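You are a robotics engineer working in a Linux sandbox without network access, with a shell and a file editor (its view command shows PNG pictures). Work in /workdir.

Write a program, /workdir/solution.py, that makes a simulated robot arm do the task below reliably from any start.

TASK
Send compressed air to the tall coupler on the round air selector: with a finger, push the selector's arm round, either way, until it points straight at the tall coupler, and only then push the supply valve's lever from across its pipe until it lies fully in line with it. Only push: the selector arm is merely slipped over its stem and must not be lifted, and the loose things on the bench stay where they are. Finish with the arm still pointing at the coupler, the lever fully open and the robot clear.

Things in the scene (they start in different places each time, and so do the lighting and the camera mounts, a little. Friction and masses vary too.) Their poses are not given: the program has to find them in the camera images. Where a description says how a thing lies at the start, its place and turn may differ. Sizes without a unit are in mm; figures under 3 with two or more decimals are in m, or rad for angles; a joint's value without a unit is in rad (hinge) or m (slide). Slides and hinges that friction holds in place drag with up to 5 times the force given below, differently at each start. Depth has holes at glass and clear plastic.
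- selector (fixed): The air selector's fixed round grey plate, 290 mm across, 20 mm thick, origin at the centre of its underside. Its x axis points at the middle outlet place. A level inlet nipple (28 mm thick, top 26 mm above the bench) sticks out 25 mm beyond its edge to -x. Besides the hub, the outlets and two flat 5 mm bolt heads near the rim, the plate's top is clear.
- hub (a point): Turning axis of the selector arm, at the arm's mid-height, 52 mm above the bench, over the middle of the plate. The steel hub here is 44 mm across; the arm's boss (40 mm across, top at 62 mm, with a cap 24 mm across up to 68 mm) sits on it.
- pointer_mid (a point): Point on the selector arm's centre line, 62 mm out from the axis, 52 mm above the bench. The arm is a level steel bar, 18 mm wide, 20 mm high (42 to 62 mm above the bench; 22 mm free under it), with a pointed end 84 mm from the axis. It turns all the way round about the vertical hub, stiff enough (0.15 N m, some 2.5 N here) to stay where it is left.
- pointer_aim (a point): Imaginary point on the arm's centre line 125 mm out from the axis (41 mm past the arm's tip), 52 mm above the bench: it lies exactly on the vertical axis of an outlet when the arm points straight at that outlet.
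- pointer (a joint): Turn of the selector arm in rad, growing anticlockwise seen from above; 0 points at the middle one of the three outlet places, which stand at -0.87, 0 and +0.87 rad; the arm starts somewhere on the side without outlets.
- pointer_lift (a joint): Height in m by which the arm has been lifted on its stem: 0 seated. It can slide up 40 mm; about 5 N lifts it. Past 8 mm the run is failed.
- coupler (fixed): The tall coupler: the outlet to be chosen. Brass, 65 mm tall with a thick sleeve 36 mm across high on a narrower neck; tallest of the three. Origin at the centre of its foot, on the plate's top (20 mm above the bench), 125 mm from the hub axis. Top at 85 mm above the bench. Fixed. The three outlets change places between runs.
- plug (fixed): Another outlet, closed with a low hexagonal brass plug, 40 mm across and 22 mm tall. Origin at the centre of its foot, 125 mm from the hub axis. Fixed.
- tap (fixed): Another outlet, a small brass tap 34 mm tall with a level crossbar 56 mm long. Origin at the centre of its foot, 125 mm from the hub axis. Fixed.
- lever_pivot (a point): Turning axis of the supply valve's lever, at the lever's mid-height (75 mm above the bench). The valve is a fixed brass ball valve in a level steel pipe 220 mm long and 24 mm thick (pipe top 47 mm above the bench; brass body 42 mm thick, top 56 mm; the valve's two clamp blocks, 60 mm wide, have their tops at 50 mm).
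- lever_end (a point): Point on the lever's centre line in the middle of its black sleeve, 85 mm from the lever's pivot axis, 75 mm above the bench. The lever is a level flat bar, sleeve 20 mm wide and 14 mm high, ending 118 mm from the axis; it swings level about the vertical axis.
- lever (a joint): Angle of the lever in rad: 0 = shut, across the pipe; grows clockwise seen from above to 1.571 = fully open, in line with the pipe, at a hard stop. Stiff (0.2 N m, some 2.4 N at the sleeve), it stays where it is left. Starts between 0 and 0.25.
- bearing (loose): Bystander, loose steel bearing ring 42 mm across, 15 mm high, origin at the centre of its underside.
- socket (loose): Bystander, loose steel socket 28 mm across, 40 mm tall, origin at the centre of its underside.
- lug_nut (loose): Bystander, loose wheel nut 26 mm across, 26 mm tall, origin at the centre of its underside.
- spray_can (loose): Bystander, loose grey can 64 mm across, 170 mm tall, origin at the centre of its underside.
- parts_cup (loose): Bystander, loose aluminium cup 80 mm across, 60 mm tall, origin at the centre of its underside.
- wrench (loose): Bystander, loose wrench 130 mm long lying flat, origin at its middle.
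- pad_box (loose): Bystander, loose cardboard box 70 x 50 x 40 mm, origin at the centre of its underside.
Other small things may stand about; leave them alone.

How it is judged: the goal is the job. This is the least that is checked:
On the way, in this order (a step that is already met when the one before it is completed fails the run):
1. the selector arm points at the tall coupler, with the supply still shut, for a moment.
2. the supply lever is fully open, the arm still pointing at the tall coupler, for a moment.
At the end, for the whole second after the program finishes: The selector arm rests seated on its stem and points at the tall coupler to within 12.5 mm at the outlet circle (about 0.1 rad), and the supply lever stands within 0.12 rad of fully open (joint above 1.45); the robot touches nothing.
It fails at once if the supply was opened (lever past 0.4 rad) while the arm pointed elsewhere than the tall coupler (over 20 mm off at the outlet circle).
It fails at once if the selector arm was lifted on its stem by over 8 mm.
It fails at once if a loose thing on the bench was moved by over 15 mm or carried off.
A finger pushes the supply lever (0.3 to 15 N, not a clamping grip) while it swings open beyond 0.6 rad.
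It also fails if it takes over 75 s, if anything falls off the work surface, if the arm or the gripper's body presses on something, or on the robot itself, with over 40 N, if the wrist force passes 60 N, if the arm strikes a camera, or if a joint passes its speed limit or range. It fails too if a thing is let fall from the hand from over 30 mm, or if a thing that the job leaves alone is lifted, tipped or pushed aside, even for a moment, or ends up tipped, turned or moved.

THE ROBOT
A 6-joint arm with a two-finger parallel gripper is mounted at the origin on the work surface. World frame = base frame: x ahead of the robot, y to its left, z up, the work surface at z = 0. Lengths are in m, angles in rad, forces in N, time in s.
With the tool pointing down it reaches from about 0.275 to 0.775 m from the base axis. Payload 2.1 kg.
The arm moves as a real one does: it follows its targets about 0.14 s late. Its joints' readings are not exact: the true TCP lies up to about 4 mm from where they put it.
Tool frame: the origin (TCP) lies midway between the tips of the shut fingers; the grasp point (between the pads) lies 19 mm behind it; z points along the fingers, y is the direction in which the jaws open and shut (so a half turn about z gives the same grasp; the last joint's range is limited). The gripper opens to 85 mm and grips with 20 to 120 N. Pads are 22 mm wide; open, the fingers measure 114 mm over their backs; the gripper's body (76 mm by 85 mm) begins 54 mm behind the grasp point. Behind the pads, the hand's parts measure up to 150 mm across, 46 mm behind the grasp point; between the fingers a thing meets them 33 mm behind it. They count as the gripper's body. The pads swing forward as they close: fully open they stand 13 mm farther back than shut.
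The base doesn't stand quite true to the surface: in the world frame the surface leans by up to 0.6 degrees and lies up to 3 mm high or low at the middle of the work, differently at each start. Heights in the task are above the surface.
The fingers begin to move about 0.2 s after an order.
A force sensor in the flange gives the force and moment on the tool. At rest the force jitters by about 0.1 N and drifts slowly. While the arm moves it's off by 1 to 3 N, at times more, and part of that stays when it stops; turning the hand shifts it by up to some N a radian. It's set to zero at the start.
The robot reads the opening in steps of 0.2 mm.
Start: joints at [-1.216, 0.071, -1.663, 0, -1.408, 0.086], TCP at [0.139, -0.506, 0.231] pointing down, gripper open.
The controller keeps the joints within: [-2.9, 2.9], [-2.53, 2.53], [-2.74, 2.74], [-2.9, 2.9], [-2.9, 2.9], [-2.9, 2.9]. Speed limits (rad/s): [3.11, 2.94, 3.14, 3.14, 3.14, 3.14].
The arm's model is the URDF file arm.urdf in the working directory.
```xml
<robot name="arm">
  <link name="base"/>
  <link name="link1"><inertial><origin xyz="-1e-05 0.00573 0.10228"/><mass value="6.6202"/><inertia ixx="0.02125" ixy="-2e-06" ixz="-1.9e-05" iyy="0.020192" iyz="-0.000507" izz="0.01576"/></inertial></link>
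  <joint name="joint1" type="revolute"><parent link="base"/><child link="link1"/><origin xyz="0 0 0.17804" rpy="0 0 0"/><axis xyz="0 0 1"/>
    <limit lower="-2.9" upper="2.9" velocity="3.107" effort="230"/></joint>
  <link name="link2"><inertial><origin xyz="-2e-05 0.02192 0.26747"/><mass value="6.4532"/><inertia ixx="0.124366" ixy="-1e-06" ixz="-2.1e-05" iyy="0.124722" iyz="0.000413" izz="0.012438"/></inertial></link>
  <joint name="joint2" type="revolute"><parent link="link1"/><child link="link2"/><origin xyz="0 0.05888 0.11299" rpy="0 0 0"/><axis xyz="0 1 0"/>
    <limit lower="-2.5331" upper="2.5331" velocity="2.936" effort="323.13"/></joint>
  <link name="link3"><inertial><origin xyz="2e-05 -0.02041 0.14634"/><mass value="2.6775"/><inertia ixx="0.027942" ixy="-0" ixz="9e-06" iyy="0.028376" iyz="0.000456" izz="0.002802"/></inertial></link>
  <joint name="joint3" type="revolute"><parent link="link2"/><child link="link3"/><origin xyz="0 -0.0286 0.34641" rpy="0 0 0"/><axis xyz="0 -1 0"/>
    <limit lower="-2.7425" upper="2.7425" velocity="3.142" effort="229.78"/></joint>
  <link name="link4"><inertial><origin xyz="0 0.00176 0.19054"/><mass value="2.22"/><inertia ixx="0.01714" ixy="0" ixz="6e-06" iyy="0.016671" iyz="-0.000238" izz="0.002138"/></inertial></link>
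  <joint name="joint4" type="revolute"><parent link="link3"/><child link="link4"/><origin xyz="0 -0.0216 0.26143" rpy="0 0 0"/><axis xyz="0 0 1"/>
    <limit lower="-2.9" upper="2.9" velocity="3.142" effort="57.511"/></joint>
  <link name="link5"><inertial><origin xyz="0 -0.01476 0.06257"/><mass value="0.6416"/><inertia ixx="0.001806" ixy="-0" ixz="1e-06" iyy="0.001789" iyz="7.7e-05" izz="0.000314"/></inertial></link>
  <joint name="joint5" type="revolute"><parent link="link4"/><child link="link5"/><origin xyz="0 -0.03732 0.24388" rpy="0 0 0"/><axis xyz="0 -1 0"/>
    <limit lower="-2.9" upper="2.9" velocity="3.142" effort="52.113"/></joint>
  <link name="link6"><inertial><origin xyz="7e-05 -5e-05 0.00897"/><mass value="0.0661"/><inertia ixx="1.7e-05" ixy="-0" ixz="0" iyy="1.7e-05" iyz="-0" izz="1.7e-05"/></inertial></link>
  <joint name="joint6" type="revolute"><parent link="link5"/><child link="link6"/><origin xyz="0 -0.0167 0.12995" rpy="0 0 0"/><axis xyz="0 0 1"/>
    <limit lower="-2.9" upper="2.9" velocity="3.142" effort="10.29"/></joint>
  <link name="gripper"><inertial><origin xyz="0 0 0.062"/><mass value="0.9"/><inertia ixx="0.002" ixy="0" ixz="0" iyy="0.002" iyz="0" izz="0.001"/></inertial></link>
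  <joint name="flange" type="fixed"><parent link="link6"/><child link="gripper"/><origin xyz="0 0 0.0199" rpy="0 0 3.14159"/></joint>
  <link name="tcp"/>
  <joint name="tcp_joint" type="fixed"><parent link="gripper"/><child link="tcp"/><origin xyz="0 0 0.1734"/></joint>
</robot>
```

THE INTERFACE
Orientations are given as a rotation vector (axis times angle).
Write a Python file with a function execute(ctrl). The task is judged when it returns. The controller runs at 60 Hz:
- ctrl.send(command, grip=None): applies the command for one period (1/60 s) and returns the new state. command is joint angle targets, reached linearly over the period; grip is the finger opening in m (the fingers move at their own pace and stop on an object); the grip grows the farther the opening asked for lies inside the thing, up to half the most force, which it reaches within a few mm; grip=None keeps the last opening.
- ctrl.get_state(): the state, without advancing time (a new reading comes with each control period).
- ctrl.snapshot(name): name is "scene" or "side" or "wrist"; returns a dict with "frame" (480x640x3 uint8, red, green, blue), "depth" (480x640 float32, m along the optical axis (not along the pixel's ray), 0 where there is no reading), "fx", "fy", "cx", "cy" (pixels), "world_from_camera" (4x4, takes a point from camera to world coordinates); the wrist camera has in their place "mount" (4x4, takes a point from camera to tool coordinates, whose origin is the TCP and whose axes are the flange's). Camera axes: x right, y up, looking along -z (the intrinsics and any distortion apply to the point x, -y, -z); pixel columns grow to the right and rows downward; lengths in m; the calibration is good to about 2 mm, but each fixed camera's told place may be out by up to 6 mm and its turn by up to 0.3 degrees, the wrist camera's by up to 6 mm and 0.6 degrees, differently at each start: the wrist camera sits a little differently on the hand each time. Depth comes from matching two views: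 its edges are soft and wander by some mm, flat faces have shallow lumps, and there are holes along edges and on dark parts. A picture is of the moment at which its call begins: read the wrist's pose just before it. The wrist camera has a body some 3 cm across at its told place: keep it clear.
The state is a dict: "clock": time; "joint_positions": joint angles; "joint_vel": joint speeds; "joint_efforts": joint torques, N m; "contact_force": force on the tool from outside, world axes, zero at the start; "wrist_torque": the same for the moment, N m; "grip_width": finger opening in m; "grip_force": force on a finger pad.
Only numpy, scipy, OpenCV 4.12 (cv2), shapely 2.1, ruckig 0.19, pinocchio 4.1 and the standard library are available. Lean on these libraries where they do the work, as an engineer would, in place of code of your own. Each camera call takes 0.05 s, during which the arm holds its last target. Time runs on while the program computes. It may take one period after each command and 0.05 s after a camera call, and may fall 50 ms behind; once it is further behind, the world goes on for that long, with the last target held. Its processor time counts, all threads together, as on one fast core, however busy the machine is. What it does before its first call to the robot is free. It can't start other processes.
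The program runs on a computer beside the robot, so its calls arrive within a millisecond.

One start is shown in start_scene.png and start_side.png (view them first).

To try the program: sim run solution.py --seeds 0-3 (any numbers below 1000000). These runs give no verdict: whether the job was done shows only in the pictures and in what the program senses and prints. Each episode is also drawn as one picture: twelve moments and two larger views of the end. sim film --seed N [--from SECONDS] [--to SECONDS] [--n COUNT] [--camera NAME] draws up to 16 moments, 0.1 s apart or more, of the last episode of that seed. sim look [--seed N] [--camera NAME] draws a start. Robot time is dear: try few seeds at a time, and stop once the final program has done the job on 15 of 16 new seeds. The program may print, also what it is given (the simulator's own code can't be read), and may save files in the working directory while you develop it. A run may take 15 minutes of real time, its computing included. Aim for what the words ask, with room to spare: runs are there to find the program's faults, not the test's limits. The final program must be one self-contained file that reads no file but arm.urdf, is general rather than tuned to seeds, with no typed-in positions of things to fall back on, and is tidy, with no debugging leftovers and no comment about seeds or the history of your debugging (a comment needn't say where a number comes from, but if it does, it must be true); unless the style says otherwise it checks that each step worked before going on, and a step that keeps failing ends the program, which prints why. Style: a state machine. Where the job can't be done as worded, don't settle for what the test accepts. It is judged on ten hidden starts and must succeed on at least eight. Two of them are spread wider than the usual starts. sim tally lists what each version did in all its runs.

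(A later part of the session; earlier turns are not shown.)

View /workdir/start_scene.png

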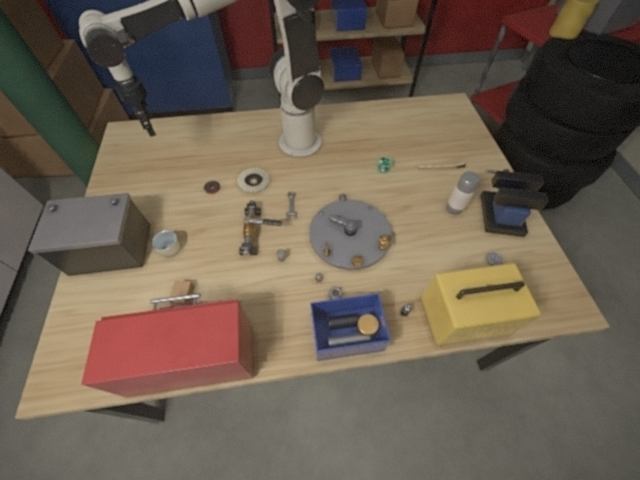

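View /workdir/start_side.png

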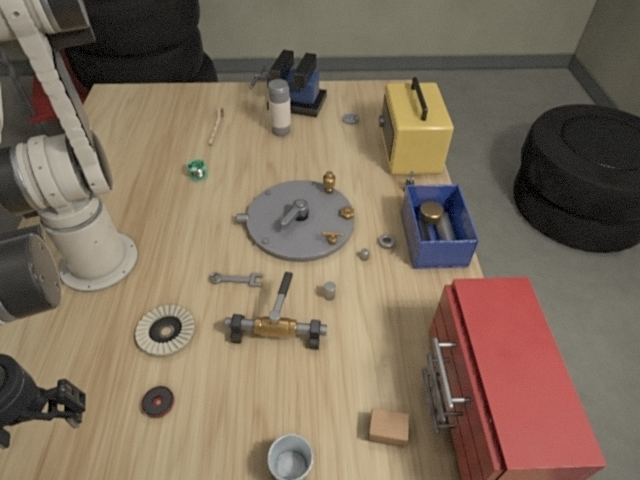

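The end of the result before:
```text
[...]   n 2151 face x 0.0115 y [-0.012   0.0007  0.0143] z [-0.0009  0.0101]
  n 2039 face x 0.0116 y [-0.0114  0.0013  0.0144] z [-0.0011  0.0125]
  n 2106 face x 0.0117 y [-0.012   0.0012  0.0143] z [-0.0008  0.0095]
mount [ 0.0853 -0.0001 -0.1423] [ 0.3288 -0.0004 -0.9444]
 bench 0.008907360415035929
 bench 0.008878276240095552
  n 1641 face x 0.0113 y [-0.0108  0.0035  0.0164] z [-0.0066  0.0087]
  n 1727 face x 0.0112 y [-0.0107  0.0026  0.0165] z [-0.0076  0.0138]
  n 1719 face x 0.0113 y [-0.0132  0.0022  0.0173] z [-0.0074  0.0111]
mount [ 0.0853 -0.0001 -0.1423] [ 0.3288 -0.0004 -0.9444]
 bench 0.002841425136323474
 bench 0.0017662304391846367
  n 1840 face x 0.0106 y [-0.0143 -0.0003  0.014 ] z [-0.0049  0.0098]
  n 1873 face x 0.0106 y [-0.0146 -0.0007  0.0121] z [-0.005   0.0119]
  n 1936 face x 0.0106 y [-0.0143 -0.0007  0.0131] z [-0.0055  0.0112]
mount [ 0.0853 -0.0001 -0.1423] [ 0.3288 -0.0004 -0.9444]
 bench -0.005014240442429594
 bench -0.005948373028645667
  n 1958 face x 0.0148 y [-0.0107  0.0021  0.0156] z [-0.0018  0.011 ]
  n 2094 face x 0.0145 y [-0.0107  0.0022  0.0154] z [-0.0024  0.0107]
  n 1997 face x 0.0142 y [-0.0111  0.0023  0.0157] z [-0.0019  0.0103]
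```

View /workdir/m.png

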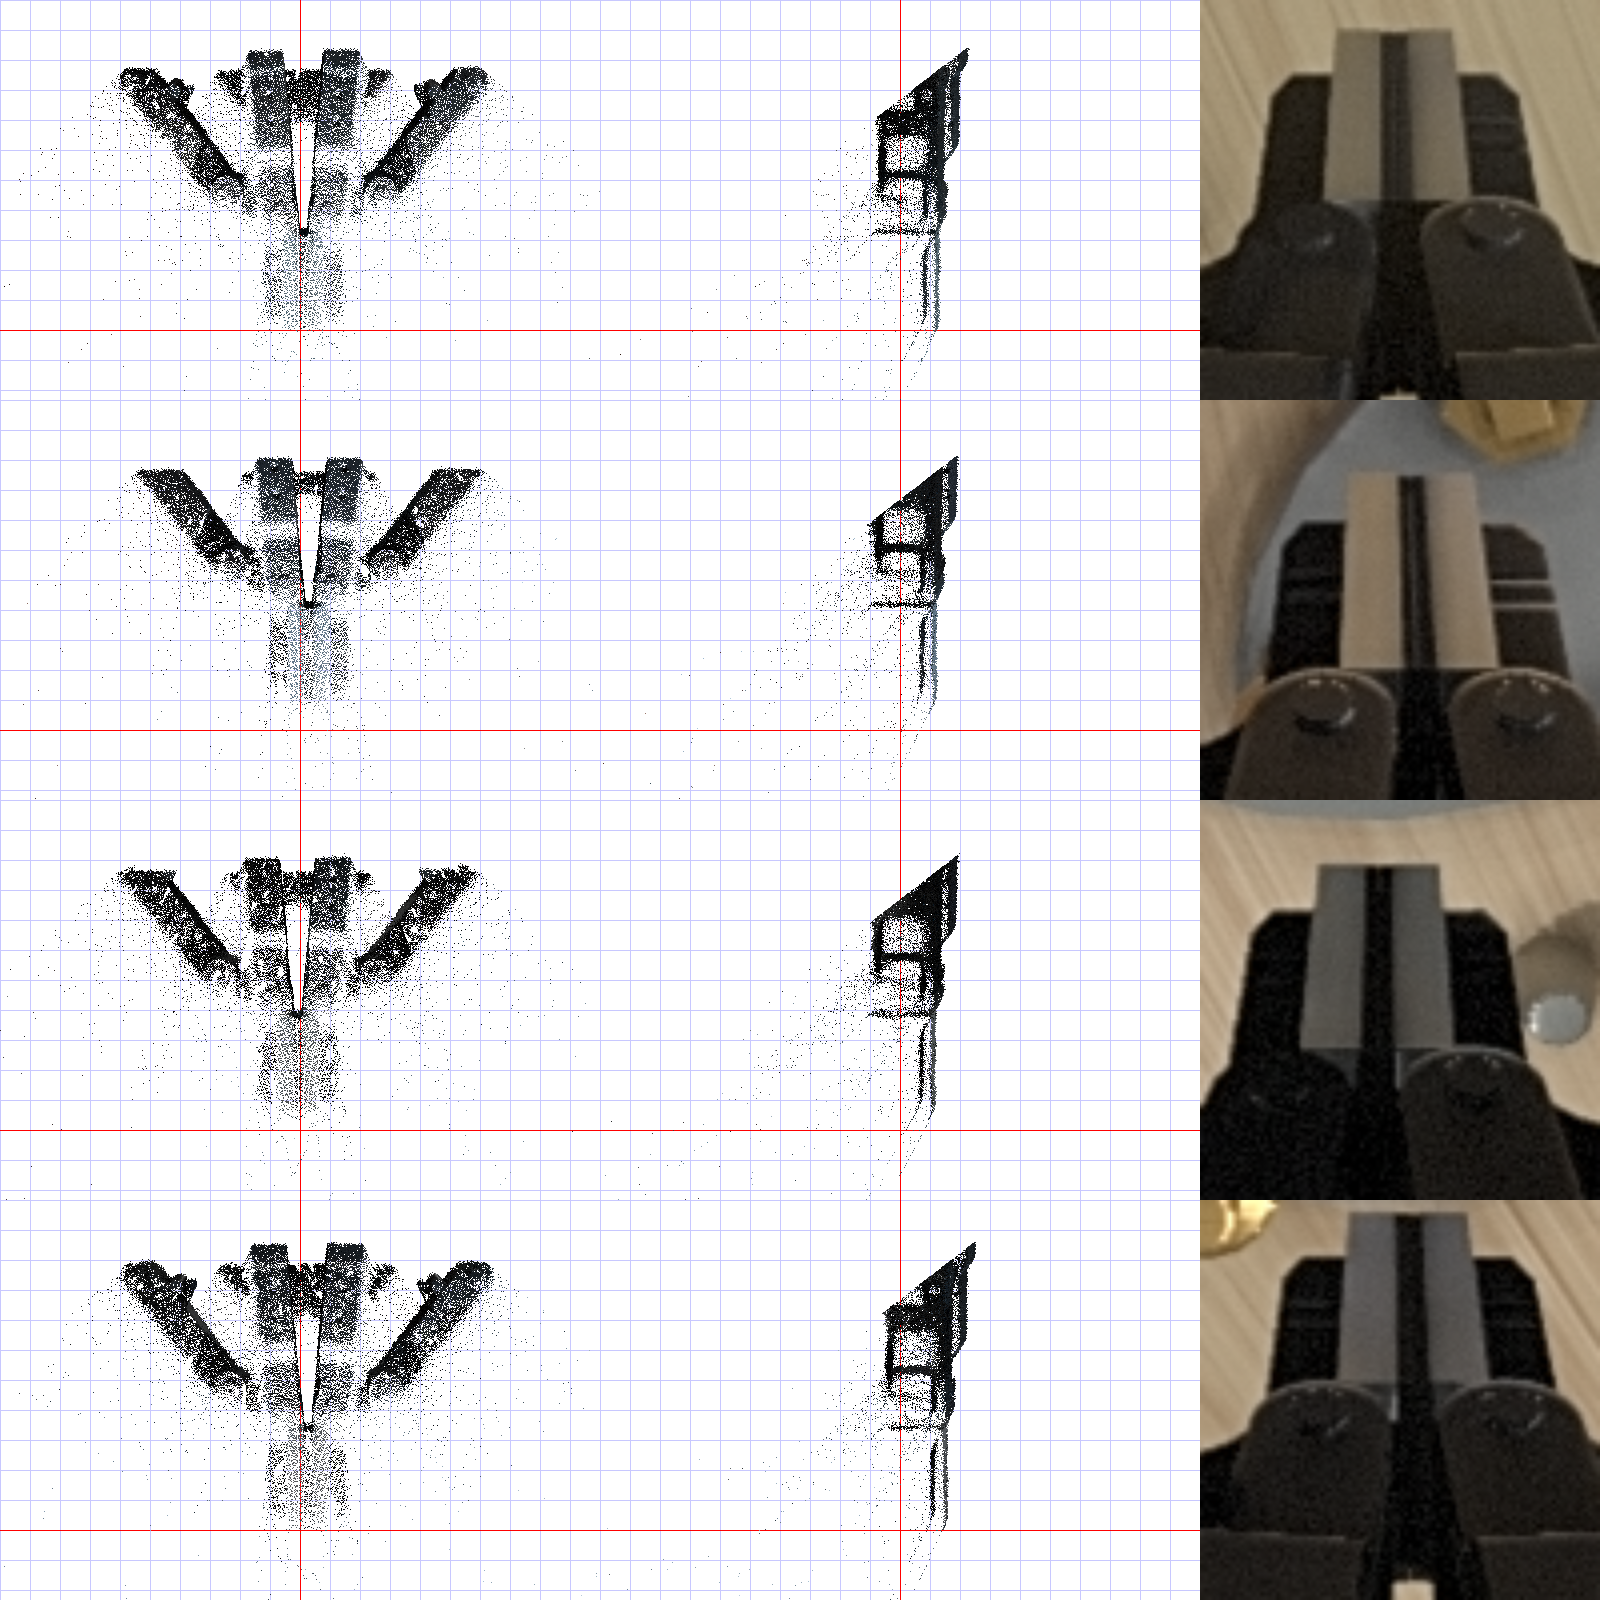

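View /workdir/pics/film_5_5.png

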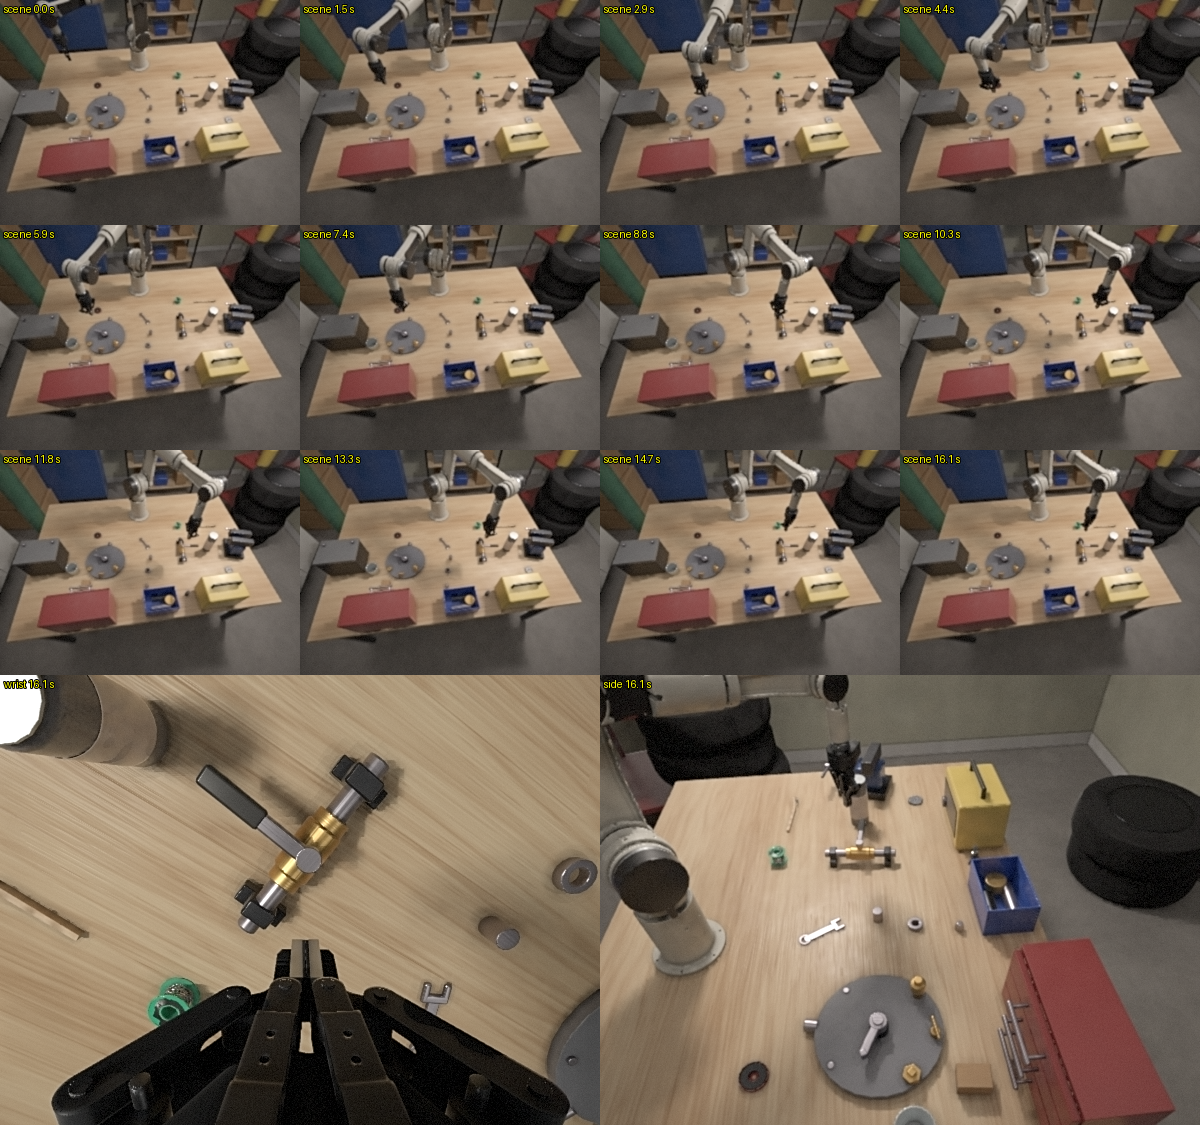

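```bash
cd /workdir; cat > solution.py <<'E'
"""Turn the air selector's arm to the tall coupler, then open the supply valve.

Both bars are pushed round with the shut fingers, held upright. The fixed cameras
find the selector and the valve roughly; the wrist camera measures each bar before
and after every push.

    SURVEY -> CHECK_SELECTOR -> CHECK_VALVE -> FINAL_CHECK -> DONE
                  |    ^           |    ^
              TURN_SELECTOR      OPEN_VALVE

Lengths are in m and angles in rad. A "height" is measured from the bench, and a
"bearing" is a direction in the bench plane, anticlockwise from the world's x axis.
"""
import os
from collections import Counter
from dataclasses import dataclass
from enum import Enum, auto

import cv2
import numpy as np
import pinocchio as pin
from ruckig import InputParameter, Ruckig, Synchronization, Trajectory
from scipy.optimize import least_squares

PERIOD = 1 / 60
TIME_LIMIT = 75.0
PUSH_TIME = 13.0            # needed for one push and the look after it
MAX_PUSHES = 4              # for each bar
MAX_LOOKS = 3               # for each measurement

JOINT_RANGE = np.array([2.8, 2.4, 2.65, 2.8, 2.8, 2.8])
JOINT_SPEED = np.array([1.2, 1.0, 1.0, 1.2, 1.2, 2.0])
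SETTLE_TIME = 0.4
TRAVEL_HEIGHT = 0.24
FREE_SPEED, ENTRY_SPEED, PUSH_SPEED, CREEP_SPEED = 0.25, 0.05, 0.045, 0.004
ENTRY_GAP = 0.014           # between finger and bar on the way down
RELEASE_GAP = 0.008         # between finger and bar on the way up
MIN_CLEARANCE, AMPLE_CLEARANCE = 0.003, 0.030
ENTRY_FORCE, JAM_FORCE, STOP_FORCE = 8.0, 30.0, 2.5

AIM_TOLERANCE = 0.03        # of the selector arm, before the supply may be opened
FINAL_TOLERANCE = 0.06      # of the selector arm, at the end
OPEN_TOLERANCE = 0.04       # of the lever, against the line of the pipe
STOP_SEARCH = 0.06          # the lever's stop is felt for this far each side of the pipe

OUTLET_RADIUS = 0.125
PAD_HALF_WIDTH = 0.011
# Corners of the shut fingertips' cross-section, in one quadrant of the tool's x-y plane.
FINGER_CORNERS = np.array([[PAD_HALF_WIDTH, 0.008], [0.0075, 0.0145]])
# Boxes round the shut hand: centre x, half size x, half size y, underside above the TCP.
HAND_BOXES = np.array([[0.0, 0.011, 0.015, 0.0],
                       [0.0, 0.016, 0.035, 0.036],
                       [0.0, 0.022, 0.070, 0.060],
                       [0.0, 0.040, 0.070, 0.073],
                       [0.065, 0.042, 0.022, 0.120]])


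@dataclass(frozen=True)
class BarShape:
    """A level bar that turns about an upright axis, and where to push it."""
    name: str
    boss_radius: float
    length: float
    half_width: float
    top: float
    tip_height: float       # of the fingertips while they push
    push_radii: tuple       # the best first


SELECTOR_ARM = BarShape("selector arm", 0.020, 0.081, 0.009, 0.062, 0.038, (0.058,))
VALVE_LEVER = BarShape("supply lever", 0.012, 0.118, 0.010, 0.082, 0.064, (0.100, 0.085))


@dataclass
class Sighting:
    """A bar as measured in one wrist picture."""
    shape: BarShape
    pivot: np.ndarray
    bearing: float
    goal: float             # the bearing it should have
    bench: np.ndarray       # z = bench @ (x, y, 1)
    points: np.ndarray      # everything in the picture: x, y, height

    @property
    def error(self):
        return wrap(self.goal - self.bearing)


class Failure(Exception):
    """The job cannot go on."""


class NotSeen(Exception):
    """A picture does not show what was looked for."""


def wrap(angle):
    return (angle + np.pi) % (2 * np.pi) - np.pi


def unit(bearing):
    return np.array([np.cos(bearing), np.sin(bearing)])


def bearing_of(vector):
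    return np.arctan2(vector[1], vector[0])


def local(xy, origin, bearing):
    """Coordinates of points along and to the left of a line."""
    offset = xy - origin
    return offset @ unit(bearing), offset @ unit(bearing + np.pi / 2)


# ---------------------------------------------------------------- perception

def point_cloud(shot, pose, max_step):
    """A picture's points in the frame of `pose`, less the smear across depth edges."""
    depth = shot["depth"]
    kernel = np.ones((3, 3), np.uint8)
    step = cv2.dilate(depth, kernel) - cv2.erode(np.where(depth > 0, depth, np.inf), kernel)
    row, col = np.nonzero((depth > 0) & (step < max_step))
    rays = np.column_stack([(col - shot["cx"]) / shot["fx"], (shot["cy"] - row) / shot["fy"],
                            -np.ones(len(row))])
    return (rays * depth[row, col, None]) @ pose[:3, :3].T + pose[:3, 3]


def above_bench(points):
    """Fit the bench plane; return the points with heights for z, and the plane."""
    sample = points[::7]
    basis = np.column_stack([sample[:, :2], np.ones(len(sample))])
    low = sample[np.abs(sample[:, 2]) < 0.03, 2]
    if len(low) < 500:
        raise NotSeen("the bench is not in view")
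    plane = np.array([0.0, 0.0, np.percentile(low, 20)])
    for band in (0.010, 0.007, 0.004, 0.004):
        near = np.abs(sample[:, 2] - basis @ plane) < band
        plane = np.linalg.lstsq(basis[near], sample[near, 2], rcond=None)[0]
    heights = points[:, 2] - points[:, :2] @ plane[:2] - plane[2]
    return np.column_stack([points[:, :2], heights]), plane


class HeightMap:
    """The highest point in each cell of a square grid; -1 where there is none."""

    def __init__(self, points, centre, half_size, cell):
        self.cell = cell
        self.corner = np.asarray(centre) - half_size
        count = int(2 * half_size / cell)
        index = np.floor((points[:, :2] - self.corner) / cell).astype(int)
        inside = ((index >= 0) & (index < count)).all(axis=1)
        self.heights = np.full((count, count), -1, np.float32)
        np.maximum.at(self.heights, tuple(index[inside].T), points[inside, 2].astype(np.float32))

    def position(self, index):
        return self.corner + (np.asarray(index) + 0.5) * self.cell

    def grid(self):
        return self.position(np.moveaxis(np.indices(self.heights.shape), 0, -1))

    def band(self, low, high):
        return (self.heights > low) & (self.heights < high)

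    def share(self, low, high, stencil):
        """For each cell, the share of a stencil centred on it that lies in a height band."""
        return cv2.filter2D(self.band(low, high).astype(np.float32), -1,
                            (stencil / stencil.sum()).astype(np.float32),
                            borderType=cv2.BORDER_CONSTANT)

    def best(self, score):
        return score.max(), self.position(np.unravel_index(score.argmax(), score.shape))

    def patch(self, low, high):
        """Mask of a height band with pinholes filled and specks removed."""
        kernel = np.ones((3, 3), np.uint8)
        mask = self.band(low, high).astype(np.uint8)
        return cv2.morphologyEx(cv2.morphologyEx(mask, cv2.MORPH_CLOSE, kernel),
                                cv2.MORPH_OPEN, kernel)


def survey_bench(points):
    """Rough hub, bearing of the coupler, lever pivot and bearing of the open lever."""
    world = HeightMap(points, (0.45, 0.0), 0.7, 0.005)
    grid = world.grid()
    reach = np.linalg.norm(grid, axis=-1)
    allowed = (reach > 0.25) & (reach < 0.78)
    stencil = np.moveaxis(np.mgrid[-34:35, -34:35], 0, -1) * world.cell
    radius = np.linalg.norm(stencil, axis=-1)

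    plate = (world.share(0.013, 0.030, radius < 0.14)
             + 0.5 * world.share(-0.02, 0.012, (radius > 0.153) & (radius < 0.168)))
    score, hub = world.best(plate * allowed)
    if score < 0.85:
        raise NotSeen("no selector plate on the bench")
    from_hub = np.linalg.norm(grid - hub, axis=-1)
    _, coupler = world.best(world.share(0.062, 0.100, radius < 0.014)
                            * (np.abs(from_hub - OUTLET_RADIUS) < 0.010))

    candidates = []
    for bearing in np.arange(0, 2 * np.pi, np.pi / 18):
        along, left = local(stencil, 0.0, bearing)
        pipe = (np.abs(along) < 0.105) & (np.abs(left) < 0.010)
        beside = (np.abs(np.abs(along) - 0.075) < 0.035) & (np.abs(np.abs(left) - 0.048) < 0.008)
        lever = (left > 0) & (left < 0.11) & (np.abs(along - 0.12 * left) < 0.008)
        valve = (world.share(0.030, 0.095, pipe) + world.share(-0.02, 0.025, beside)
                 + world.share(0.060, 0.095, lever))
        candidates.append((*world.best(valve * allowed * (from_hub > 0.17)), bearing))
    score, pivot, open_bearing = max(candidates, key=lambda c: c[0])
    if score < 2.0:
        raise NotSeen("no shut supply valve on the bench")
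    return hub, bearing_of(coupler - hub), pivot, open_bearing


def corrected_mount(shot):
    """The wrist camera's mount, shifted so that the shut fingertips are seen at the TCP."""
    mount = np.array(shot["mount"], float)
    points = point_cloud(shot, mount, 0.008)
    x, y, z = points.T
    fingers = points[(np.abs(x - PAD_HALF_WIDTH) < 0.015) & (np.abs(y) < 0.025)
                     & (z > -0.025) & (z < 0.012)]
    if len(fingers) < 200:
        raise NotSeen("the fingertips are not in view")
    middle = np.percentile(fingers[:, 1], [3, 97]).mean()
    pads = fingers[np.abs(fingers[:, 1] - middle) < 0.006]
    face = np.median(pads[:, 0])
    tip = np.percentile(pads[np.abs(pads[:, 0] - face) < 0.003, 2], 99.5)
    mount[:3, 3] -= np.clip([face - PAD_HALF_WIDTH, middle, tip], -0.008, 0.008)
    return mount


def outline_distance(xy, shape, pivot, bearing):
    """Signed distance of points from a bar's outline seen from above."""
    along, left = local(xy, pivot, bearing)
    bar = np.maximum(np.abs(along - shape.length / 2) - shape.length / 2,
                     np.abs(left) - shape.half_width)
    return np.minimum(bar, np.hypot(along, left) - shape.boss_radius)


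def fit_bar(points, shape, near):
    """Pivot and bearing of a bar whose pivot lies close to `near`."""
    view = HeightMap(points, near, shape.length + 0.03, 0.001)
    mask = view.patch(shape.top - 0.008, shape.top + 0.010)
    top = view.position(np.argwhere(mask))
    bearings = np.arange(0, 2 * np.pi, 0.05)
    cover = [(outline_distance(top, shape, near, b) < 0.005).sum() for b in bearings]
    pose = np.append(near, bearings[np.argmax(cover)])

    edge = view.position(np.argwhere(mask - cv2.erode(mask, np.ones((3, 3), np.uint8))))
    for band in (0.020, 0.008, 0.004):
        close = edge[np.abs(outline_distance(edge, shape, pose[:2], pose[2])) < band]
        if len(close) < 100:
            raise NotSeen(f"the {shape.name} is not in view")
        pose = least_squares(lambda p: outline_distance(close, shape, p[:2], p[2]), pose,
                             loss="soft_l1", f_scale=0.001, x_scale=[0.1, 0.1, 1.0]).x
    seen_area = (outline_distance(top, shape, pose[:2], pose[2]) < 0).sum() * view.cell ** 2
    bar_area = 2 * shape.half_width * shape.length + np.pi * shape.boss_radius ** 2 / 2
    if seen_area < 0.5 * bar_area or np.linalg.norm(pose[:2] - near) > 0.025:
        raise NotSeen(f"what is in view does not fit the {shape.name}")
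    return pose[:2], wrap(pose[2])


def fit_coupler(points, hub):
    """Bearing from the hub of the one outlet that stands higher than the selector arm."""
    view = HeightMap(points, hub, OUTLET_RADIUS + 0.03, 0.001)
    count, _, stats, centres = cv2.connectedComponentsWithStats(view.patch(0.078, 0.095))
    tops = [view.position(centres[i][::-1]) - hub for i in range(1, count)
            if stats[i, cv2.CC_STAT_AREA] > 80]
    tops = [top for top in tops if abs(np.linalg.norm(top) - OUTLET_RADIUS) < 0.007]
    if len(tops) != 1:
        raise NotSeen("no single tall coupler in view")
    return bearing_of(tops[0])


def fit_pipe(points, pivot, rough_bearing):
    """Bearing of the valve's pipe, in the sense nearest to `rough_bearing`."""
    view = HeightMap(points, pivot, 0.12, 0.001)
    top = view.position(np.argwhere(view.patch(0.042, 0.060)))
    bearing = rough_bearing
    for band in (0.035, 0.024):
        along, left = local(top, pivot, bearing)
        pipe = (np.abs(left) < band) & (np.abs(along) > 0.02) & (np.abs(along) < 0.11)
        if min((along[pipe] > 0.05).sum(), (along[pipe] < -0.05).sum()) < 200:
            raise NotSeen("the valve's pipe is not in view")
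        bearing += np.arctan(np.polyfit(along[pipe], left[pipe], 1)[0])
    return wrap(bearing)


# -------------------------------------------------------------------- motion

def timed_line(start, end, speed, acceleration):
    """Samples, one per period, of a smooth straight move from rest to rest."""
    request = InputParameter(len(start))
    request.current_position, request.target_position = list(start), list(end)
    request.max_velocity = list(speed)
    request.max_acceleration = list(acceleration)
    request.max_jerk = [8 * a for a in acceleration]
    request.synchronization = Synchronization.Phase
    motion = Trajectory(len(start))
    Ruckig(len(start)).calculate(request, motion)
    times = np.arange(1, np.ceil(motion.duration / PERIOD) + 1) * PERIOD
    return [np.array(motion.at_time(min(t, motion.duration))[0]) for t in times]


class Robot:
    """The arm, its fingers shut and pointing down. `yaw` is the bearing of the tool's x axis."""

    def __init__(self, ctrl):
        urdf = "arm.urdf"
        if not os.path.exists(urdf):
            urdf = os.path.join(os.path.dirname(os.path.abspath(__file__)), urdf)
        self.model = pin.buildModelFromUrdf(urdf)
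        self.data = self.model.createData()
        self.frame = self.model.getFrameId("tcp")
        self.ctrl = ctrl
        self.state = ctrl.get_state()
        self.target = np.array(self.state["joint_positions"], float)

    def pose(self, joints):
        pin.framesForwardKinematics(self.model, self.data, np.asarray(joints, float))
        return self.data.oMf[self.frame].homogeneous.copy()

    @property
    def position(self):
        return self.pose(self.target)[:3, 3]

    @property
    def yaw(self):
        return bearing_of(self.pose(self.target)[:2, 0])

    @property
    def force(self):
        return np.array(self.state["contact_force"])

    def solve(self, position, yaw, joints=None):
        """Joint angles for a pose, near `joints` if given; None if out of reach."""
        if joints is None:
            swing = bearing_of(position)
            joints = np.array([swing, *self.target[1:5], wrap(swing - yaw)])
        rotation = pin.rpy.rpyToMatrix(np.pi, 0.0, yaw)
        for _ in range(40):
            pose = self.pose(joints)
            error = np.concatenate([position - pose[:3, 3], pin.log3(rotation @ pose[:3, :3].T)])
            if np.abs(error).max() < 1e-6:
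                return joints if (np.abs(joints) < JOINT_RANGE).all() else None
            jacobian = pin.computeFrameJacobian(self.model, self.data, joints, self.frame,
                                                pin.LOCAL_WORLD_ALIGNED)
            step = np.linalg.lstsq(jacobian, error, rcond=1e-4)[0]
            joints = joints + step / max(1.0, np.abs(step).max() / 0.3)
        return None

    def can_follow(self, positions, yaw):
        joints = None
        for position in positions:
            joints = self.solve(position, yaw, joints)
            if joints is None:
                return False
        return True

    def send(self, joints):
        self.target = joints
        self.state = self.ctrl.send(joints, 0.0)

    def settle(self, duration=SETTLE_TIME):
        """Hold still; return the force that is then read."""
        forces = []
        for _ in range(round(duration / PERIOD)):
            self.send(self.target)
            forces.append(self.force)
        return np.mean(forces[-4:], axis=0)

    def travel(self, position, yaw):
        """Move in joint space, between poses at travel height."""
        goal = self.solve(position, yaw)
        if goal is None:
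            raise Failure(f"{np.round(position, 3)} is out of reach")
        for joints in timed_line(self.target, goal, JOINT_SPEED, 2.5 * JOINT_SPEED):
            self.send(joints)

    def follow(self, path, length, speed, halt=None):
        """Follow path(0..1) at a fixed yaw. False if `halt()` cut it short."""
        yaw = self.yaw
        for (done,) in timed_line([0.0], [length], [speed], [0.7]):
            joints = self.solve(path(done / length), yaw, self.target)
            if joints is None:
                raise Failure("the path leaves the arm's reach")
            self.send(joints)
            if halt is not None and halt():
                return False
        return True

    def line(self, end, speed, halt=None):
        start = self.position
        return self.follow(lambda s: start + s * (end - start), np.linalg.norm(end - start),
                           speed, halt)

    def rise(self):
        self.line(np.append(self.position[:2], TRAVEL_HEIGHT), FREE_SPEED)


@dataclass
class Push:
    """One push of a bar, with the hand at a fixed yaw."""
    bar: Sighting
    radius: float
    yaw: float

    @property
    def sense(self):
        return np.sign(self.bar.error)

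    def direction(self, bearing):
        """The direction in which the finger presses on the bar."""
        return np.append(unit(bearing + self.sense * np.pi / 2), 0.0)

    def tcp(self, bearing, gap=0.0):
        """TCP position with the finger `gap` short of touching the bar at this bearing."""
        press = self.direction(bearing)[:2]
        finger = (FINGER_CORNERS @ np.abs(local(press, 0.0, self.yaw))).max()
        xy = (self.bar.pivot + self.radius * unit(bearing)
              - (self.bar.shape.half_width + finger + gap) * press)
        return np.append(xy, self.bar.bench @ np.append(xy, 1.0) + self.bar.shape.tip_height)

    def waypoints(self):
        bearings = self.bar.bearing + np.linspace(0.0, self.bar.error, 12)
        return np.array([self.tcp(bearings[0], ENTRY_GAP)] + [self.tcp(b) for b in bearings])

    def clearances(self, obstacles):
        """For each of the hand's boxes, its least distance from the obstacles on the way."""
        along, left = local(obstacles[:, :2], self.waypoints()[:, None, :2], self.yaw)
        result = []
        for centre, half_x, half_y, underside in HAND_BOXES:
            outside = (np.abs(along - centre) - half_x, np.abs(left) - half_y,
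                       self.bar.shape.tip_height + underside - obstacles[:, 2])
            squared = sum(np.maximum(part, 0.0) ** 2 for part in outside)
            result.append(np.sqrt(squared.min(initial=AMPLE_CLEARANCE ** 2)))
        return np.array(result)


def plan_push(robot, bar, tall_points):
    """The reachable push that keeps the hand clearest of everything but the bar."""
    others = bar.points[outline_distance(bar.points[:, :2], bar.shape, bar.pivot, bar.bearing)
                        > 0.008]
    around = HeightMap(np.vstack([others, tall_points]), bar.pivot, bar.shape.length + 0.15, 0.005)
    solid = cv2.morphologyEx(around.heights, cv2.MORPH_OPEN, np.ones((2, 2), np.uint8))
    high = solid > bar.shape.tip_height - 0.010
    obstacles = np.column_stack([around.grid()[high], solid[high]])

    options = []
    for rank, radius in enumerate(bar.shape.push_radii):
        for turn in np.arange(0, 2 * np.pi, np.pi / 12):
            # With no turn, or half a turn, the push ends on the pads' edges.
            push = Push(bar, radius, wrap(bar.goal + np.pi / 2 + turn))
            clearances = push.clearances(obstacles)
            if clearances.min() > MIN_CLEARANCE:
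                cost = (np.sum(AMPLE_CLEARANCE / clearances) + 0.6 * rank + 0.3 * abs(np.sin(turn))
                        + 0.03 * abs(wrap(push.yaw - robot.yaw)))
                options.append((cost, push))
    for _, push in sorted(options, key=lambda option: option[0]):
        way = push.waypoints()
        above = [np.append(point[:2], TRAVEL_HEIGHT) for point in (way[0], way[-1])]
        if robot.can_follow([above[0], *way, above[1]], push.yaw):
            return push
    raise Failure(f"the hand has no clear way to push the {bar.shape.name}")


# ------------------------------------------------------------- state machine

class State(Enum):
    SURVEY = auto()
    CHECK_SELECTOR = auto()
    TURN_SELECTOR = auto()
    CHECK_VALVE = auto()
    OPEN_VALVE = auto()
    FINAL_CHECK = auto()
    DONE = auto()


class Job:
    def __init__(self, ctrl):
        self.ctrl = ctrl
        self.robot = Robot(ctrl)
        self.hub = self.coupler_bearing = self.pivot = self.open_bearing = None
        self.tall_points = None
        self.mount = None
        self.arm = self.lever = None        # latest sightings
        self.pushes = Counter()
        self.last_sense = None              # of the last finished push of the selector arm
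        self.lead = {-1: 0.0, 1: 0.0}       # how far past the goal to aim, for each sense
        self.stop_felt = False

    def run(self):
        steps = {State.SURVEY: self.survey,
                 State.CHECK_SELECTOR: self.check_selector,
                 State.TURN_SELECTOR: self.turn_selector,
                 State.CHECK_VALVE: self.check_valve,
                 State.OPEN_VALVE: self.open_valve,
                 State.FINAL_CHECK: self.final_check}
        state = State.SURVEY
        try:
            while state is not State.DONE:
                state = steps[state]()
            self.report("done: air goes to the tall coupler and the robot is clear")
        except Failure as failure:
            self.report(f"gave up in {state.name}: {failure}")

    def report(self, text):
        print(f"[{self.robot.state['clock']:5.1f} s] {text}")

    # States

    def survey(self):
        for _ in range(MAX_LOOKS):
            shots = [self.ctrl.snapshot(name) for name in ("scene", "side")]
            try:
                clouds = [point_cloud(s, np.asarray(s["world_from_camera"]), 0.06) for s in shots]
                points = np.vstack([above_bench(c[np.abs(c[:, 2] - 0.12) < 0.18])[0]
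                                    for c in clouds])
                self.hub, self.coupler_bearing, self.pivot, self.open_bearing = survey_bench(points)
            except NotSeen as problem:
                reason = problem
                continue
            self.tall_points = points[points[:, 2] > 0.11]
            return State.CHECK_SELECTOR
        raise Failure(reason)

    def check_selector(self):
        self.look_at_selector()
        if abs(self.arm.error) < AIM_TOLERANCE:
            return State.CHECK_VALVE
        if self.last_sense is not None:
            self.lead[self.last_sense] += np.clip(self.arm.error, -0.1, 0.1)
        return State.TURN_SELECTOR

    def turn_selector(self):
        self.last_sense = None
        push = self.begin_push(self.arm)
        if push is not None:
            end = self.arm.bearing + self.arm.error + self.lead[push.sense]
            if self.sweep(push, self.arm.bearing, end):
                self.last_sense = push.sense
            self.end_push(push)
        return State.CHECK_SELECTOR

    def check_valve(self):
        self.look_at_valve()
        # Clockwise is open, so an error above zero means the lever is seen past the pipe.
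        if self.lever.error > -OPEN_TOLERANCE * (1.5 if self.stop_felt else 1.0):
            return State.FINAL_CHECK
        return State.OPEN_VALVE

    def open_valve(self):
        push = self.begin_push(self.lever)
        if push is not None:
            goal = self.lever.bearing + self.lever.error
            near = min(goal + STOP_SEARCH, self.lever.bearing)
            self.stop_felt = (self.sweep(push, self.lever.bearing, near)
                              and self.creep_to_stop(push, near, goal - STOP_SEARCH))
            self.end_push(push)
            self.report("felt the lever's stop" if self.stop_felt else "felt no stop")
        return State.CHECK_VALVE

    def final_check(self):
        self.look_at_selector()
        if abs(self.arm.error) > FINAL_TOLERANCE:
            raise Failure("the selector arm no longer points at the tall coupler")
        return State.DONE

    # Looking

    def look_at_selector(self):
        def measure(points, bench):
            hub, bearing = fit_bar(points, SELECTOR_ARM, self.hub)
            return Sighting(SELECTOR_ARM, hub, bearing, fit_coupler(points, hub), bench, points)

        self.arm = self.look(self.hub + 0.02 * unit(self.coupler_bearing), self.coupler_bearing,
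                             measure)
        self.hub, self.coupler_bearing = self.arm.pivot, self.arm.goal
        self.report(f"selector arm is {self.arm.error:+.3f} rad from the tall coupler")

    def look_at_valve(self):
        def measure(points, bench):
            pivot, bearing = fit_bar(points, VALVE_LEVER, self.pivot)
            # The open lever hides half the pipe, so the pipe is measured only once.
            goal = self.lever.goal if self.lever else fit_pipe(points, pivot, self.open_bearing)
            if not -0.1 < wrap(bearing - goal) < np.pi / 2 + 0.15:
                raise NotSeen("the lever is seen outside its travel")
            return Sighting(VALVE_LEVER, pivot, bearing, goal, bench, points)

        self.lever = self.look(self.pivot + 0.035 * unit(self.open_bearing + np.pi / 2),
                               self.open_bearing, measure)
        self.pivot, self.open_bearing = self.lever.pivot, self.lever.goal
        self.report(f"supply lever is {self.lever.error:+.3f} rad from the line of the pipe")

    def look(self, centre, long_axis, measure):
        """Measure from above `centre`, with the picture's long side along `long_axis`."""
        robot = self.robot
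        yaws = sorted((long_axis + side * np.pi / 2 for side in (-1, 1)),
                      key=lambda yaw: abs(wrap(yaw - robot.yaw)))
        yaws += [long_axis, long_axis + np.pi]
        views = [(np.append(centre - 0.05 * unit(yaw), TRAVEL_HEIGHT), yaw) for yaw in yaws]
        reason = "no viewpoint is within reach"
        for position, yaw in [v for v in views if robot.solve(*v) is not None][:MAX_LOOKS]:
            robot.travel(position, yaw)
            robot.settle()
            tool = robot.pose(robot.state["joint_positions"])
            shot = self.ctrl.snapshot("wrist")
            try:
                if robot.state["grip_width"] > 0.002:
                    raise NotSeen("the fingers have not shut")
                if self.mount is None:
                    self.mount = corrected_mount(shot)
                points = point_cloud(shot, tool @ self.mount, 0.015)
                return measure(*above_bench(points[points[:, 2] < TRAVEL_HEIGHT - 0.04]))
            except NotSeen as problem:
                reason = problem
                self.report(f"poor view: {problem}")
        raise Failure(reason)

    # Pushing

    def begin_push(self, bar):
        """Lower the finger beside the bar. None if it met something and went back up."""
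        robot = self.robot
        self.pushes[bar.shape] += 1
        if self.pushes[bar.shape] > MAX_PUSHES:
            raise Failure(f"the {bar.shape.name} is still {bar.error:+.3f} rad off "
                          f"after {MAX_PUSHES} pushes")
        if robot.state["clock"] > TIME_LIMIT - PUSH_TIME:
            raise Failure(f"no time is left to push the {bar.shape.name}")
        push = plan_push(robot, bar, self.tall_points)
        entry = push.tcp(bar.bearing, ENTRY_GAP)
        robot.travel(np.append(entry[:2], TRAVEL_HEIGHT), push.yaw)
        robot.line(entry + [0.0, 0.0, bar.shape.top - bar.shape.tip_height + 0.015], FREE_SPEED)
        free = robot.settle(0.2)
        if robot.line(entry, ENTRY_SPEED, lambda: robot.force[2] - free[2] > ENTRY_FORCE):
            return push
        robot.rise()
        self.report(f"the finger met something on its way down to the {bar.shape.name}")
        return None

    def sweep(self, push, start, end):
        """Close the entry gap and push the bar from one bearing to another. False if it jams."""
        robot = self.robot
        free = robot.settle(0.2)
        length = ENTRY_GAP + push.radius * max(push.sense * (end - start), 1e-4)

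        def path(share):
            beyond = share * length - ENTRY_GAP
            return push.tcp(start + push.sense * max(beyond, 0.0) / push.radius, max(-beyond, 0.0))

        if not robot.follow(path, length, PUSH_SPEED,
                            lambda: np.linalg.norm(robot.force - free) > JAM_FORCE):
            self.report(f"the {push.bar.shape.name} jammed")
            return False
        robot.settle(0.3)
        return True

    def creep_to_stop(self, push, start, end):
        """Push on slowly until the force rises above the bar's drag. False if it never does."""
        robot = self.robot
        against = -push.direction(end)
        forces = []

        def at_stop():
            forces.append(robot.force @ against)
            return len(forces) > 20 and np.mean(forces[-3:]) > np.median(forces) + STOP_FORCE

        return not robot.follow(lambda share: push.tcp(start + share * (end - start)),
                                push.radius * abs(end - start), CREEP_SPEED, at_stop)

    def end_push(self, push):
        """Back off before rising, so that friction cannot lift the bar."""
        robot = self.robot
        here = robot.pose(robot.state["joint_positions"])[:3, 3]
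        offset = here[:2] - push.bar.pivot
        bearing = bearing_of(offset) + push.sense * np.arccos(
            min(1.0, push.radius / np.linalg.norm(offset)))
        robot.line(here - RELEASE_GAP * push.direction(bearing), ENTRY_SPEED)
        robot.settle(0.2)
        robot.rise()


def execute(ctrl):
    Job(ctrl).run()
E
cat > off.py <<'E'
import pickle,glob,time,sys
from solution import *
np.set_printoptions(precision=4,suppress=True)
class C:
    def get_state(s): return {'joint_positions':[-1.216, 0.071, -1.663, 0, -1.408, 0.086]}
R=Robot(C())
for f in sorted(glob.glob('data/v_*')):
    d=pickle.load(open(f,'rb'));t=time.time()
    cl=[point_cloud(s,s['world_from_camera'],.06) for s in (d['scene'],d['side'])]
    P=np.vstack([above_bench(c[np.abs(c[:,2]-.12)<.18])[0] for c in cl])
    hub,cb,piv,ob=survey_bench(P);print(f,hub,cb,piv,ob,time.time()-t)
    tall=P[P[:,2]>.11]
    for v in d['views']:
        m=corrected_mount(v);p=point_cloud(v,v['T']@m,.015);p,b=above_bench(p[p[:,2]<.18])
        try:
            if v['name']=='sel':
                c,a=fit_bar(p,SELECTOR_ARM,hub);print('    ',c,a,end='');g=fit_coupler(p,c);sh=SELECTOR_ARM
            else:
                c,a=fit_bar(p,VALVE_LEVER,piv);print('    ',c,a,end='');g=fit_pipe(p,c,ob);sh=VALVE_LEVER
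            S=Sighting(sh,c,a,g,b,p);t=time.time();u=plan_push(R,S,tall)
            print(' goal %.3f err %.3f'%(g,S.error),'dm',(m-v['mount'])[:3,3]*1e3,'z %.4f'%(b@np.r_[c,1]),u.radius,'%.2f %.2fs'%(wrap(u.yaw-g),time.time()-t))
        except Exception as e: print(' ',repr(e))
E
python3 off.py
```

```text
data/v_1799217338866.pkl [0.4575 0.2975] -0.1586552621864016 [ 0.5275 -0.2275] 0.17453292519943295 0.5814807415008545
     [ 0.5345 -0.2281] 1.631198504429932 goal 0.098 err -1.534 dm [-1.3431 -1.0975  0.9525] z 0.0000 0.1 -1.57 0.09s
     [ 0.5323 -0.2285] 1.6275411620904876 goal 0.098 err -1.530 dm [-1.34   -1.0369  0.9733] z 0.0004 0.1 -1.57 0.09s
     [ 0.5338 -0.2273] 1.6363404975141869 goal 0.097 err -1.539 dm [-1.4556 -1.1955  0.9747] z 0.0002 0.1 -1.57 0.05s
     [0.4643 0.2959] -2.665880927410581 goal -0.084 err 2.582 dm [-1.3753 -1.1469  0.9666] z -0.0005 0.058 0.79 0.04s
     [0.4641 0.2944] -2.6722325168900785 goal -0.086 err 2.587 dm [-1.3939 -0.9995  0.408 ] z 0.0002 0.058 0.79 0.07s
     [0.4641 0.2958] -2.66729936126767 goal -0.108 err 2.559 dm [-1.3811 -1.0601 -0.9809] z 0.0014 0.058 0.79 0.05s
data/v_1799217339075.pkl [0.5525 0.1525] -0.34555558058171243 [ 0.5925 -0.1275] 0.17453292519943295 0.42571353912353516
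     [ 0.5877 -0.1271] 1.5595586972967448 goal 0.119 err -1.441 dm [-0.5304 -2.9829  8.    ] z 0.0003 0.1 -1.57 0.10s
     [ 0.5879 -0.1291] 1.567249982262104 goal 0.119 err -1.448 dm [-0.6104 -2.7431  8.    ] z 0.0009 0.1 -1.57 0.08s
     [ 0.5877 -0.1276] 1.555827422816341 goal 0.123 err -1.433 dm [-0.4326 -2.8293  7.5779] z 0.0010 0.1 -1.57 0.09s
     [0.5566 0.1484] 1.795254607889052 goal -0.277 err -2.072 dm [-0.5777 -2.7808  8.    ] z 0.0011 0.058 -0.52 0.04s
     [0.5553 0.1467] 1.7955740333162264 goal -0.277 err -2.072 dm [-0.5356 -2.8262  8.    ] z 0.0013 0.058 -0.52 0.04s
     [0.5556 0.1482] 1.8011578774803425 goal -0.304 err -2.105 dm [-0.5408 -2.7521  8.    ] z 0.0011 0.058 -0.52 0.06s
data/v_1799217339095.pkl [ 0.5275 -0.2325] -1.2977876237081867 [0.4775 0.1375] 0.5235987755982988 0.6146671772003174
     [ 0.5313 -0.2358] -3.1043287985160646 goal -1.218 err 1.886 dm [-0.0265  0.6274  6.6031] z -0.0048 0.058 0.79 0.06s
     [ 0.5307 -0.2372] -3.1154637482286622 goal -1.222 err 1.893 dm [-0.0287  0.7466  6.2815] z -0.0043 0.058 0.79 0.06s
     [ 0.5303 -0.2361] -3.110477174247551 goal -1.223 err 1.888 dm [-0.1817  0.5449  6.6617] z -0.0049 0.058 0.79 0.06s
     [0.4825 0.1349] 1.9777444468944854 goal 0.426 err -1.552 dm [-0.1193  0.571   6.6856] z -0.0027 0.1 -1.57 0.07s
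     [0.4829 0.1337] 1.980195176643198 goal 0.423 err -1.557 dm [-0.0872  0.5449  4.6477] z -0.0003 0.1 -1.57 0.07s
     [0.4817 0.1338] 1.9745235303122595 goal 0.422 err -1.552 dm [-0.1016  0.7423  3.9324] z 0.0004 0.1 -1.57 0.07s
data/v_1799217339484.pkl [ 0.4825 -0.2975] 0.6350267353903136 [0.4675 0.2825] 0.0 0.5499093532562256
     [ 0.4859 -0.2985] -2.0582810130259874 goal 0.677 err 2.735 dm [-4.1977 -2.5522  2.6118] z -0.0082 0.058 -2.36 0.05s
     [ 0.4866 -0.2987] -2.0646137217778957  NotSeen('no single tall coupler in view')
     [ 0.4863 -0.2992] -2.0536395376187944 goal 0.676 err 2.729 dm [-4.0827 -2.4479  2.741 ] z -0.0083 0.058 -2.36 0.05s
     [0.4666 0.2874] 1.4362236886875408 goal -0.111 err -1.547 dm [-4.1445 -2.3976 -1.2621] z 0.0007 0.1 -1.57 0.06s
     [0.4664 0.2876] 1.4370183025952858 goal -0.108 err -1.545 dm [-4.1286 -2.6054  0.6454] z -0.0012 0.1 -1.57 0.07s
     [0.4674 0.2875] 1.438955048019472 goal -0.111 err -1.550 dm [-4.15   -2.5525  2.8129] z -0.0034 0.1 -1.57 0.07s
```

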